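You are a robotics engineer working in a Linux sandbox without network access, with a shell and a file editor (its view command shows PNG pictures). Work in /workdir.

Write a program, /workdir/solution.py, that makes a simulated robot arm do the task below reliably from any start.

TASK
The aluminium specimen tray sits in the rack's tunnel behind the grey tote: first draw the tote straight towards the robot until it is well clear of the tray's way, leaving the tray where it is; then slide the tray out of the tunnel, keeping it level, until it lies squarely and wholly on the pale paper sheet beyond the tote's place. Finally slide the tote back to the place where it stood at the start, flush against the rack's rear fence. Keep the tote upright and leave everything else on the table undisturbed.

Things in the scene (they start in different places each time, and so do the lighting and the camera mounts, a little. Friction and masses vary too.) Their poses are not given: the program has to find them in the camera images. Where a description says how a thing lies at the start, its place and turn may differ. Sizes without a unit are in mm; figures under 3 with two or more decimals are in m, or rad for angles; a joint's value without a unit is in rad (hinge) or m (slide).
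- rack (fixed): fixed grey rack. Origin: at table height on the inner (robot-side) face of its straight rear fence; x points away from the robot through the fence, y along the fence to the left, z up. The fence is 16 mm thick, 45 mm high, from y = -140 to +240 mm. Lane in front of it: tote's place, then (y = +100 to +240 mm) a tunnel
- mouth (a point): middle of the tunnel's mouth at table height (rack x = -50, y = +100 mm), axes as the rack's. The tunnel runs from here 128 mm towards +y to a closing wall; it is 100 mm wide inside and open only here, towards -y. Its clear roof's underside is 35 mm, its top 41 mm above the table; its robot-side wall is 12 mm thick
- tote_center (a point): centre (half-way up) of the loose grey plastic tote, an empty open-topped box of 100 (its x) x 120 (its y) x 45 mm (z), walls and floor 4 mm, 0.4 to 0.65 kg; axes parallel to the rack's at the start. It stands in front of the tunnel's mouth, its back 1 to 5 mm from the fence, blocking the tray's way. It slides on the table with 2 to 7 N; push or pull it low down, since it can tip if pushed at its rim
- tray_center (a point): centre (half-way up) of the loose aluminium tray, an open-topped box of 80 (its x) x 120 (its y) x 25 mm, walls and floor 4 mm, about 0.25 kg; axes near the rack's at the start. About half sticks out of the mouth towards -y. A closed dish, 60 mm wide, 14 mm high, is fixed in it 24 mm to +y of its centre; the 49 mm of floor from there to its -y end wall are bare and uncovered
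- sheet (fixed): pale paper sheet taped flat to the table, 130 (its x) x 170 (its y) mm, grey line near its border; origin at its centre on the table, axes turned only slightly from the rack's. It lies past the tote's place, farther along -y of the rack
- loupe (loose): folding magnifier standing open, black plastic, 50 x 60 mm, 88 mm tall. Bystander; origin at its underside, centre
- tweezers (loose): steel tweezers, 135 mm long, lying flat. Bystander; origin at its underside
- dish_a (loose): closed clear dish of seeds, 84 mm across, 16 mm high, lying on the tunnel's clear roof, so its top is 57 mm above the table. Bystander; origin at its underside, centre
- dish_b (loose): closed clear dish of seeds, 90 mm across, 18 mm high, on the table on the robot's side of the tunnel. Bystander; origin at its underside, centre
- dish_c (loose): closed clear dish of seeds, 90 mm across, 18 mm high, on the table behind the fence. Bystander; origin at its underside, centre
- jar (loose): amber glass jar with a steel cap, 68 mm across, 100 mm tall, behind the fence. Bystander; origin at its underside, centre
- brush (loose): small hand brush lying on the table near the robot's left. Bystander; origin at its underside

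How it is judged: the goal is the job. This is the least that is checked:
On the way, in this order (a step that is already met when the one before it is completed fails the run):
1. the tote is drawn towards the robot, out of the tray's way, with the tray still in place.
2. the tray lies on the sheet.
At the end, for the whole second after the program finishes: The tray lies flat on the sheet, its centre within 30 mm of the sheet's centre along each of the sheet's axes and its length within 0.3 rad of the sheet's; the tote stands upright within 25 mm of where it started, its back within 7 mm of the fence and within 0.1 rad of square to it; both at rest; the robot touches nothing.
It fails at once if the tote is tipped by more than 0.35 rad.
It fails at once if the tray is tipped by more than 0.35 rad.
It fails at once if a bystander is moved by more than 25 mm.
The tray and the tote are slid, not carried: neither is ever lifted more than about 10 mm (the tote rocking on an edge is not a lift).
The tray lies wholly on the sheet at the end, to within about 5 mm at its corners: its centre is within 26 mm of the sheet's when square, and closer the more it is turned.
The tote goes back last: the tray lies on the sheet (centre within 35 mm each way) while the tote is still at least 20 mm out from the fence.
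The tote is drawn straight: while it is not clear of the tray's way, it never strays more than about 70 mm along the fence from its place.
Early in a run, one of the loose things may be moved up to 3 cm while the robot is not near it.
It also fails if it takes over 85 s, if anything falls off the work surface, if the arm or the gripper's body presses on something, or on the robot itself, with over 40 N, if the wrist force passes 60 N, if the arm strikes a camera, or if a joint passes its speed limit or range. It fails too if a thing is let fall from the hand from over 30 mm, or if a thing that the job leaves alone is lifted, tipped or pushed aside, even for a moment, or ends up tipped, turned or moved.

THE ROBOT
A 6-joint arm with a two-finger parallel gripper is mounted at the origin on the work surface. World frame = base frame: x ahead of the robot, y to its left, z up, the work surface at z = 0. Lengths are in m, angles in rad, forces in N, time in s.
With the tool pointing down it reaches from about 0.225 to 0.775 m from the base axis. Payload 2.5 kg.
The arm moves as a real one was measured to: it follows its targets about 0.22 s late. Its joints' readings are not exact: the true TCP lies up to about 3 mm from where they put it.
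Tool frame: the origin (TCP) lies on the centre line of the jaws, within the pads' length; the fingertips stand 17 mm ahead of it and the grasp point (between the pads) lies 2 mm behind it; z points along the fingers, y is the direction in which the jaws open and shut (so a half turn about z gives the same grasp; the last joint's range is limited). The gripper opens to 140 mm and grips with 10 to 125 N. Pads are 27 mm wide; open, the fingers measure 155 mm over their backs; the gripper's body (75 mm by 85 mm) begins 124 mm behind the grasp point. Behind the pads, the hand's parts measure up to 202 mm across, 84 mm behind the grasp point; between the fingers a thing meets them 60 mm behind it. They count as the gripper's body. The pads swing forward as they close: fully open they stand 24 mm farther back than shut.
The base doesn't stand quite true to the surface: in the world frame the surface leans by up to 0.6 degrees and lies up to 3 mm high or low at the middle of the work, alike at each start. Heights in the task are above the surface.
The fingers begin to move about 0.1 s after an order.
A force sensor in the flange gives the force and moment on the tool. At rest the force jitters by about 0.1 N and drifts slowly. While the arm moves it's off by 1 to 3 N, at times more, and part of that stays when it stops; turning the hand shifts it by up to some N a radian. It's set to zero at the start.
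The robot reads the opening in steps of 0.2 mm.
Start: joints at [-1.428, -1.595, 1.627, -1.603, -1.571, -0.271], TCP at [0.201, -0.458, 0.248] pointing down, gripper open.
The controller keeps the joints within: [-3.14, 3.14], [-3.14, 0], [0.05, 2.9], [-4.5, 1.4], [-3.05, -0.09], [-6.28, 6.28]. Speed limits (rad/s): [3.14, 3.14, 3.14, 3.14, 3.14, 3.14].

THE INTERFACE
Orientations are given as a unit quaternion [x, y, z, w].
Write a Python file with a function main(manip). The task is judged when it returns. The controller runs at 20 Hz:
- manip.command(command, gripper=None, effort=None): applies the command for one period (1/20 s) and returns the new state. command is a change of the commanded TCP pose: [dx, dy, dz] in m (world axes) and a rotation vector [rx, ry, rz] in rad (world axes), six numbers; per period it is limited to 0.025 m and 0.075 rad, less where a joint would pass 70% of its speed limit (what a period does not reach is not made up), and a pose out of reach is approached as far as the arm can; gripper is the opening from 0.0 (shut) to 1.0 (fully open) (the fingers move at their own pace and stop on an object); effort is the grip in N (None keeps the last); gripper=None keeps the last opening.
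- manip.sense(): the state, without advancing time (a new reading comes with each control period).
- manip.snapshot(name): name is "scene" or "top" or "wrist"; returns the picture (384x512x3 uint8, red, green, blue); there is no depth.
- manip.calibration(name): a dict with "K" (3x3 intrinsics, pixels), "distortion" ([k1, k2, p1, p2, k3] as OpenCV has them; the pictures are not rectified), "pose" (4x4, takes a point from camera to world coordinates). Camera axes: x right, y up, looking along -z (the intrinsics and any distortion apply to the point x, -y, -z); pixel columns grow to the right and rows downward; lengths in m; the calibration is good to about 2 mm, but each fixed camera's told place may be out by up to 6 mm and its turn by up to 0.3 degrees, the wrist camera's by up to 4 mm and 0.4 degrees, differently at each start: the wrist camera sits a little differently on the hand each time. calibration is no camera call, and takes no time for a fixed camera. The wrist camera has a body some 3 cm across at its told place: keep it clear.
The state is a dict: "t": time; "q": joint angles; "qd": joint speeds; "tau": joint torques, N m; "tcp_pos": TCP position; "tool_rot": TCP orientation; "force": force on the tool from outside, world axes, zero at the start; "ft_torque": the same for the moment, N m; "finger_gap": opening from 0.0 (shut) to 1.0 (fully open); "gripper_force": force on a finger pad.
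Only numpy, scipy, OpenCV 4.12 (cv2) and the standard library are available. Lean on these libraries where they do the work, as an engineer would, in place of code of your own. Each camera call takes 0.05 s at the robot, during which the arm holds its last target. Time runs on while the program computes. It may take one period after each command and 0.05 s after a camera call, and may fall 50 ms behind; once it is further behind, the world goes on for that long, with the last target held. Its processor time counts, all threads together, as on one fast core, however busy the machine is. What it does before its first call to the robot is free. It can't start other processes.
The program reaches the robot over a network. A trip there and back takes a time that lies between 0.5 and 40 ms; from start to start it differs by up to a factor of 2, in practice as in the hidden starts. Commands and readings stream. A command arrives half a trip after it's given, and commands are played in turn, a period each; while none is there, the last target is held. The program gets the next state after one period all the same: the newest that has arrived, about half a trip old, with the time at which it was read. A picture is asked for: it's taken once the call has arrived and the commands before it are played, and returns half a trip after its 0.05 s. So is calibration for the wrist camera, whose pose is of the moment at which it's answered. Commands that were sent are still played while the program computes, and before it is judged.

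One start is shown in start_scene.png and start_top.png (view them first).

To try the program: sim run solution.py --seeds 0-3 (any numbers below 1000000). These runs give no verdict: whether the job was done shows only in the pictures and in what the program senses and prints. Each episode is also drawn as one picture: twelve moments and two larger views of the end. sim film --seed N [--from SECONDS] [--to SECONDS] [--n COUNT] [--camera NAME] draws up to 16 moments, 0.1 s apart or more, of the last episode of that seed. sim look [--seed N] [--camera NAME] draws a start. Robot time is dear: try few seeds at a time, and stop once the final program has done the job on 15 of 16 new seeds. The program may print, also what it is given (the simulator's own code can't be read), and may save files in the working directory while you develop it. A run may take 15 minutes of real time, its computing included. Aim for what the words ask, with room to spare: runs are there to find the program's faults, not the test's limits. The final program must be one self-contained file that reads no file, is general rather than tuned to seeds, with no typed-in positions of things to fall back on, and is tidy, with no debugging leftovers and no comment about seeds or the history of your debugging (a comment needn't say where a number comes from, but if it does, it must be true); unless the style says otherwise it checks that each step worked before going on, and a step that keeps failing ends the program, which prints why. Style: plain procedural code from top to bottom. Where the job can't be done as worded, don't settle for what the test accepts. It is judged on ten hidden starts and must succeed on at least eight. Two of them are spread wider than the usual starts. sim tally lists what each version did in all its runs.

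View /workdir/start_scene.png

View /workdir/start_top.png

```bash
cd /workdir; ls -la; sim --help; sim run --help; sim look --help; sim film --help; nproc; python3 -c "import cv2,scipy,numpy;print(cv2.__version__,scipy.__version__,numpy.__version__)"; python3 -c "import matplotlib"
```

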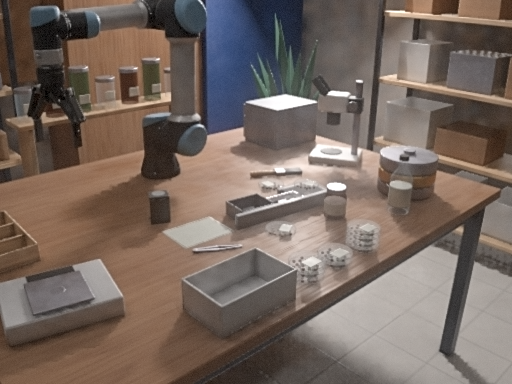

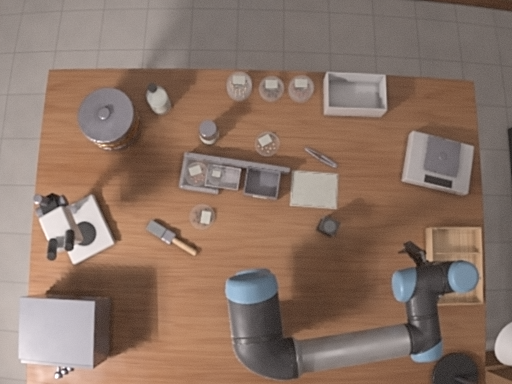

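```text
total 568
drwxr-xr-x  3 agent agent   4096 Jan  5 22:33 .
drwxr-xr-x 23 root  root    4096 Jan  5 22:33 ..
drwxr-xr-x  2 agent agent   4096 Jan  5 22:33 pics
-rw-r--r--  1 agent agent 292308 Jan  1  1970 start_scene.png
-rw-r--r--  1 agent agent 274154 Jan  1  1970 start_top.png
usage: sim [-h] {run,look,film,tally} ...

positional arguments:
  {run,look,film,tally}

options:
  -h, --help            show this help message and exit
usage: sim run [-h] [--seeds SEEDS] [--film] program

positional arguments:
  program

options:
  -h, --help     show this help message and exit
  --seeds SEEDS
  --film
usage: sim look [-h] [--seed SEED] [--camera CAMERA]

options:
  -h, --help       show this help message and exit
  --seed SEED
  --camera CAMERA
usage: sim film [-h] [--seed SEED] [--from START] [--to STOP] [--n N]
                [--camera CAMERA]

options:
  -h, --help       show this help message and exit
  --seed SEED
  --from START
  --to STOP
  --n N
  --camera CAMERA
4
4.12.0 1.16.1 2.3.5
Traceback (most recent call last):
  File "<string>", line 1, in <module>
    import matplotlib
ModuleNotFoundError: No module named 'matplotlib'
```

```bash
cd /workdir; for s in 0 1 2 3 4 5 6 7; do sim look --seed $s --camera top; done; sim look --seed 0 --camera wrist; ls pics
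mkdir -p data
cat > probe0.py <<'E'
import numpy as np, cv2, time
def main(manip):
    np.set_printoptions(precision=4,suppress=True)
    print(manip.sense())
    for n in ("scene","top","wrist"):
        print(n, manip.calibration(n))
        cv2.imwrite(f"data/p0_{n}.png", manip.snapshot(n)[...,::-1])
E
sim run probe0.py --seeds 0
```

```text
picture: /workdir/pics/look_1.png
picture: /workdir/pics/look_2.png
picture: /workdir/pics/look_3.png
picture: /workdir/pics/look_4.png
picture: /workdir/pics/look_5.png
picture: /workdir/pics/look_6.png
picture: /workdir/pics/look_7.png
picture: /workdir/pics/look_8.png
picture: /workdir/pics/look_9.png
look_1.png
look_2.png
look_3.png
look_4.png
look_5.png
look_6.png
look_7.png
look_8.png
look_9.png
seed 0: ran (1.51 s)
  peaks (forces smoothed over 0.04 s; joint_speed as a share of its limit): {'wrist_N': 0.03, 'joint_speed': 0.0}
  printed:
    {'t': 0.0, 'q': array([-1.4283, -1.5945,  1.6272, -1.6035, -1.5708, -0.2713]), 'qd': array([ 0.0007,  0.0001, -0.0004, -0.0009,  0.0001, -0.0001]), 'tau': array([ -0.0966, -22.4053, -23.714 ,  -2.6516,  -0.0068,   0.0032]), 'tcp_pos': array([ 0.2011, -0.4578,  0.2482]), 'tool_rot': array([ 0.8373, -0.5468, -0.    ,  0.    ]), 'force': array([0., 0., 0.]), 'ft_torque': array([-0.    , -0.0006,  0.0003]), 'gripper_force': 0.0, 'finger_gap': 0.9997499999999999}
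    scene {'K': array([[511.7034,   0.    , 254.7112],
           [  0.    , 511.7034, 188.7821],
           [  0.    ,   0.    ,   1.    ]]), 'distortion': array([-0.1246,  0.    ,  0.    ,  0.    ,  0.    ]), 'pose': array([[ 0.6679, -0.2886,  0.686 ,  1.5845],
           [ 0.7442,  0.2505, -0.6192, -0.9761],
           [ 0.0068,  0.9241,  0.3821,  0.6807],
           [ 0.    ,  0.    ,  0.    ,  1.    ]])}
    top {'K': array([[457.0064,   0.    , 258.3643],
           [  0.    , 457.0064, 193.3144],
           [  0.    ,   0.    ,   1.    ]]), 'distortion': array([-0.1698,  0.    ,  0.    ,  0.    ,  0.    ]), 'pose': array([[-0.0073,  0.9882, -0.1528,  0.2355],
           [-1.    , -0.0077, -0.0016,  0.0169],
           [-0.0028,  0.1528,  0.9883,  1.6019],
           [ 0.    ,  0.    ,  0.    ,  1.    ]])}
    wrist {'K': array([[358.0794,   0.    , 252.1371],
           [  0.    , 358.0794, 189.6826],
           [  0.    ,   0.    ,   1.    ]]), 'distortion': array([-0.0327,  0.    ,  0.    ,  0.    ,  0.    ]), 'pose': array([[-0.9158,  0.393 ,  0.0829,  0.2449],
           [-0.4017, -0.8961, -0.189 , -0.5145],
           [ 0.    , -0.2064,  0.9785,  0.4544],
           [ 0.    ,  0.    ,  0.    ,  1.    ]])}
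1 run
```

```bash
cd /workdir; python3 -c "
import cv2,numpy as np
ims=[cv2.imread(f'pics/look_{i}.png') for i in range(1,9)]
print(ims[0].shape)
c=[cv2.resize(i[100:280,140:380],None,fx=2.6,fy=2.6,interpolation=cv2.INTER_CUBIC) for i in ims]
cv2.imwrite('data/m.png',np.vstack([np.hstack(c[i:i+2]) for i in range(0,8,2)]))
"
```

View /workdir/data/m.png

View /workdir/pics/look_9.png

```text
(384, 512, 3)
```

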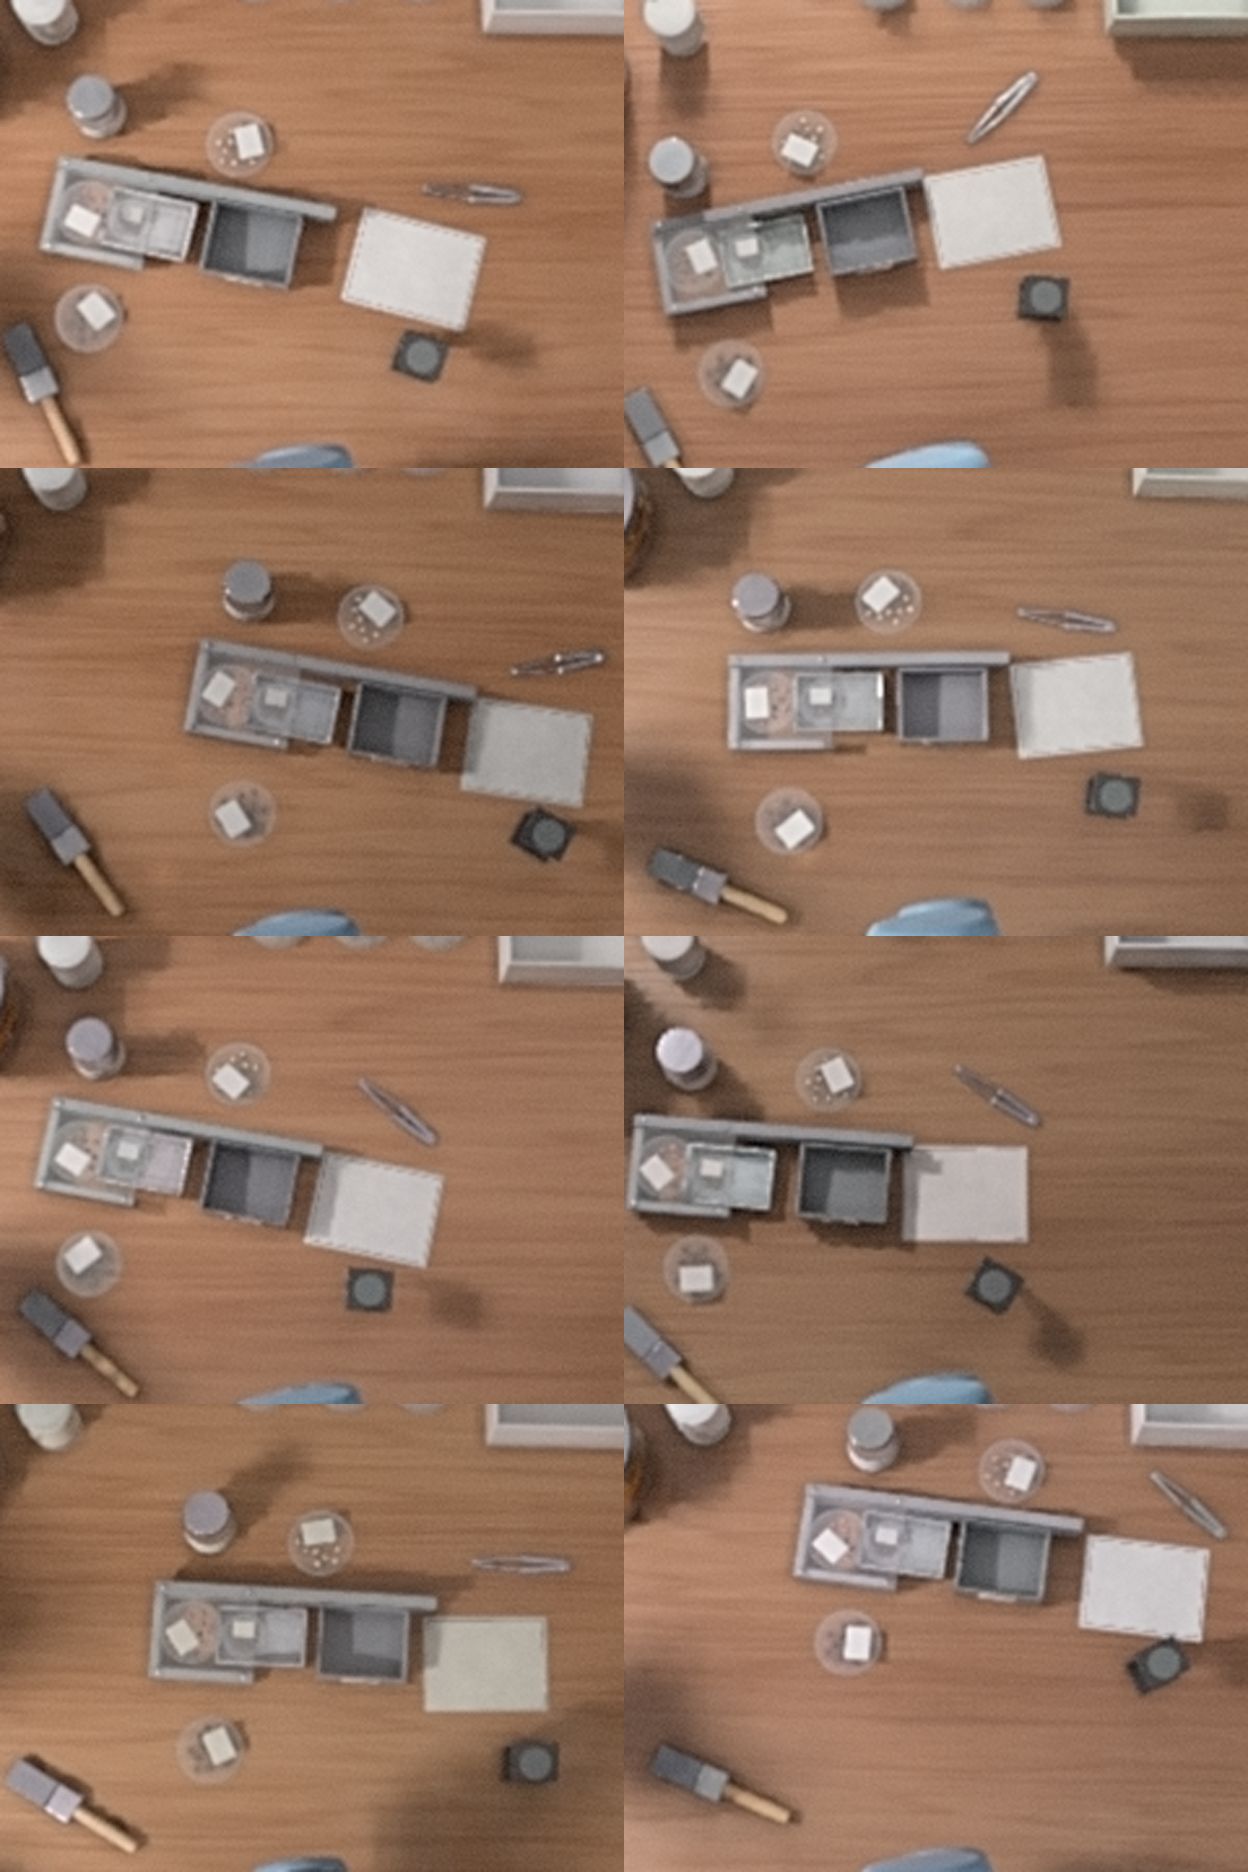

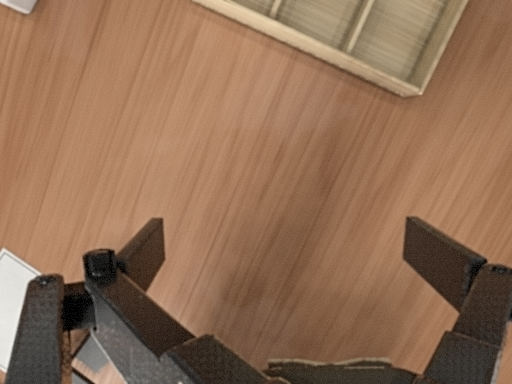

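```bash
cd /workdir; cat > base.py <<'E'
import cv2
import numpy as np
from scipy import ndimage, optimize
from scipy.spatial.transform import Rotation

DT=0.05
def place(pose, pts):
    c, s = np.cos(pose[2]), np.sin(pose[2])
    return np.asarray(pts) @ np.array([[c, s], [-s, c]]) + pose[:2]

def project(cal, pts):
    T = np.asarray(cal["pose"]); K=np.asarray(cal["K"])
    p = (pts.reshape(-1,3) - T[:3, 3]) @ T[:3, :3] * [1, -1, -1]
    uv,_ = cv2.projectPoints(p, np.zeros(3), np.zeros(3), K, np.asarray(cal["distortion"]))
    return uv.reshape(pts.shape[:-1]+(2,)).astype(np.float32)

CELL=0.004
def grey_map(img, cal, z):
    xs=np.arange(0.15,0.95,CELL); ys=np.arange(-0.6,0.6,CELL)
    X,Y=np.meshgrid(xs,ys,indexing='ij')
    uv=project(cal,np.dstack([X,Y,np.full_like(X,z)]))
    f=cv2.remap(img,uv,None,cv2.INTER_LINEAR).astype(np.float32)
    warm=(f[...,0]-f[...,2])/(f.sum(2)+10)
    g=np.clip((0.8-warm/np.median(warm))/0.45,0,1)
    return g.astype(np.float32),xs,ys

def match(g,xs,ys,boxes,yaws,allowed):
    r=int(np.ceil(max(np.hypot(max(abs(b[0]),abs(b[1])),max(abs(b[2]),abs(b[3]))) for b in boxes)/CELL))
    a=np.arange(-r,r+1)*CELL
    G=np.dstack(np.meshgrid(a,a,indexing='ij'))
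    pad=cv2.copyMakeBorder(2*g-1,r,r,r,r,cv2.BORDER_CONSTANT,value=0)
    ok=allowed(np.dstack(np.meshgrid(xs,ys,indexing='ij')))
    best=(-1,None)
    for yaw in yaws:
        L=place(np.array([0,0,-yaw]),G)
        t=np.zeros(G.shape[:2],np.float32)
        for x0,x1,y0,y1,w in boxes:
            t[(L[...,0]>=x0)&(L[...,0]<=x1)&(L[...,1]>=y0)&(L[...,1]<=y1)]=w
        s=np.where(ok,cv2.matchTemplate(pad,t/np.abs(t).sum(),cv2.TM_CCORR),-1)
        i,j=np.unravel_index(s.argmax(),s.shape)
        if s[i,j]>best[0]: best=(s[i,j],np.array([xs[i],ys[j],yaw]))
    return best
RACK=[(-0.135,0.040,-0.12,0.265,-1),(-0.1,0,-0.12,0.1,0),(-0.112,0,0.1,0.24,1),(-0.1,0,0.16,0.228,0),(-0.09,-0.01,0.05,0.1,0.5),(-0.1,0,-0.08,0.0,0.5),(0,0.016,-0.14,0.24,2)]
SHEET=[(-0.08,0.08,-0.1,0.1,-1),(-0.065,0.065,-0.085,0.085,1)]
def coarse(img,cal):
    s1,rack=match(*grey_map(img,cal,0.04),RACK,np.arange(-0.7,0.71,0.025),lambda P:np.linalg.norm(P,axis=2)<0.8)
    c=place(rack,[-0.05,-0.25])
    s2,sheet=match(*grey_map(img,cal,0.0),SHEET,rack[2]+np.arange(-0.3,0.31,0.025),lambda P:np.linalg.norm(P-c,axis=2)<0.1)
    return s1,rack,s2,sheet
E
cat > t1.py <<'E'
from base import *
import time,glob
cal={'K':np.array([[457.0064,0,258.3643],[0,457.0064,193.3144],[0,0,1]]),'distortion':np.array([-0.1698,0,0,0,0]),'pose':np.array([[-0.0073,0.9882,-0.1528,0.2355],[-1,-0.0077,-0.0016,0.0169],[-0.0028,0.1528,0.9883,1.6019],[0,0,0,1]])}
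out=[]
def rect(x0,x1,y0,y1): return [[x0,y0],[x1,y0],[x1,y1],[x0,y1]]
for i in range(1,9):
    im=cv2.imread(f'pics/look_{i}.png'); t=time.process_time()
    s1,r,s2,s=coarse(im[...,::-1].copy(),cal); print(round(s1,2),r.round(3),round(s2,2),s.round(3),time.process_time()-t)
    b=cv2.resize(im,None,fx=3,fy=3,interpolation=cv2.INTER_CUBIC)
    for p,R,z in((r,rect(0,.016,-.14,.24),.045),(r,rect(-.112,0,.1,.24),.041),(s,rect(-.065,.065,-.085,.085),0)):
        uv=project(cal,np.c_[place(p,R),[z]*4]); cv2.polylines(b,[np.int32(uv*3+1.5)],True,(0,255,0))
    out.append(b[330:750,400:1120])
cv2.imwrite('data/m.png',np.vstack([np.hstack(out[i:i+2]) for i in range(0,8,2)]))
E
python3 t1.py
```

View /workdir/data/m.png

```text
0.88 [ 0.538  0.124 -0.2  ] 0.88 [ 0.446 -0.124 -0.275] 0.253817792
0.91 [0.538 0.164 0.2  ] 0.89 [ 0.526 -0.06   0.175] 0.23824093800000012
0.93 [ 0.518 -0.068 -0.2  ] 0.89 [ 0.426 -0.276 -0.15 ] 0.21879397000000012
0.9 [0.542 0.056 0.   ] 0.89 [ 0.49  -0.176  0.1  ] 0.2852441029999999
0.92 [ 0.534  0.136 -0.2  ] 0.9 [ 0.442 -0.068 -0.225] 0.22845055400000014
0.87 [ 0.534  0.188 -0.075] 0.9 [ 0.462 -0.024  0.   ] 0.220884941
0.89 [ 0.538 -0.012 -0.05 ] 0.9 [ 0.458 -0.224  0.   ] 0.2264382600000001
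0.85 [ 0.654 -0.044 -0.15 ] 0.85 [ 0.566 -0.272 -0.125] 0.22926153999999999
```

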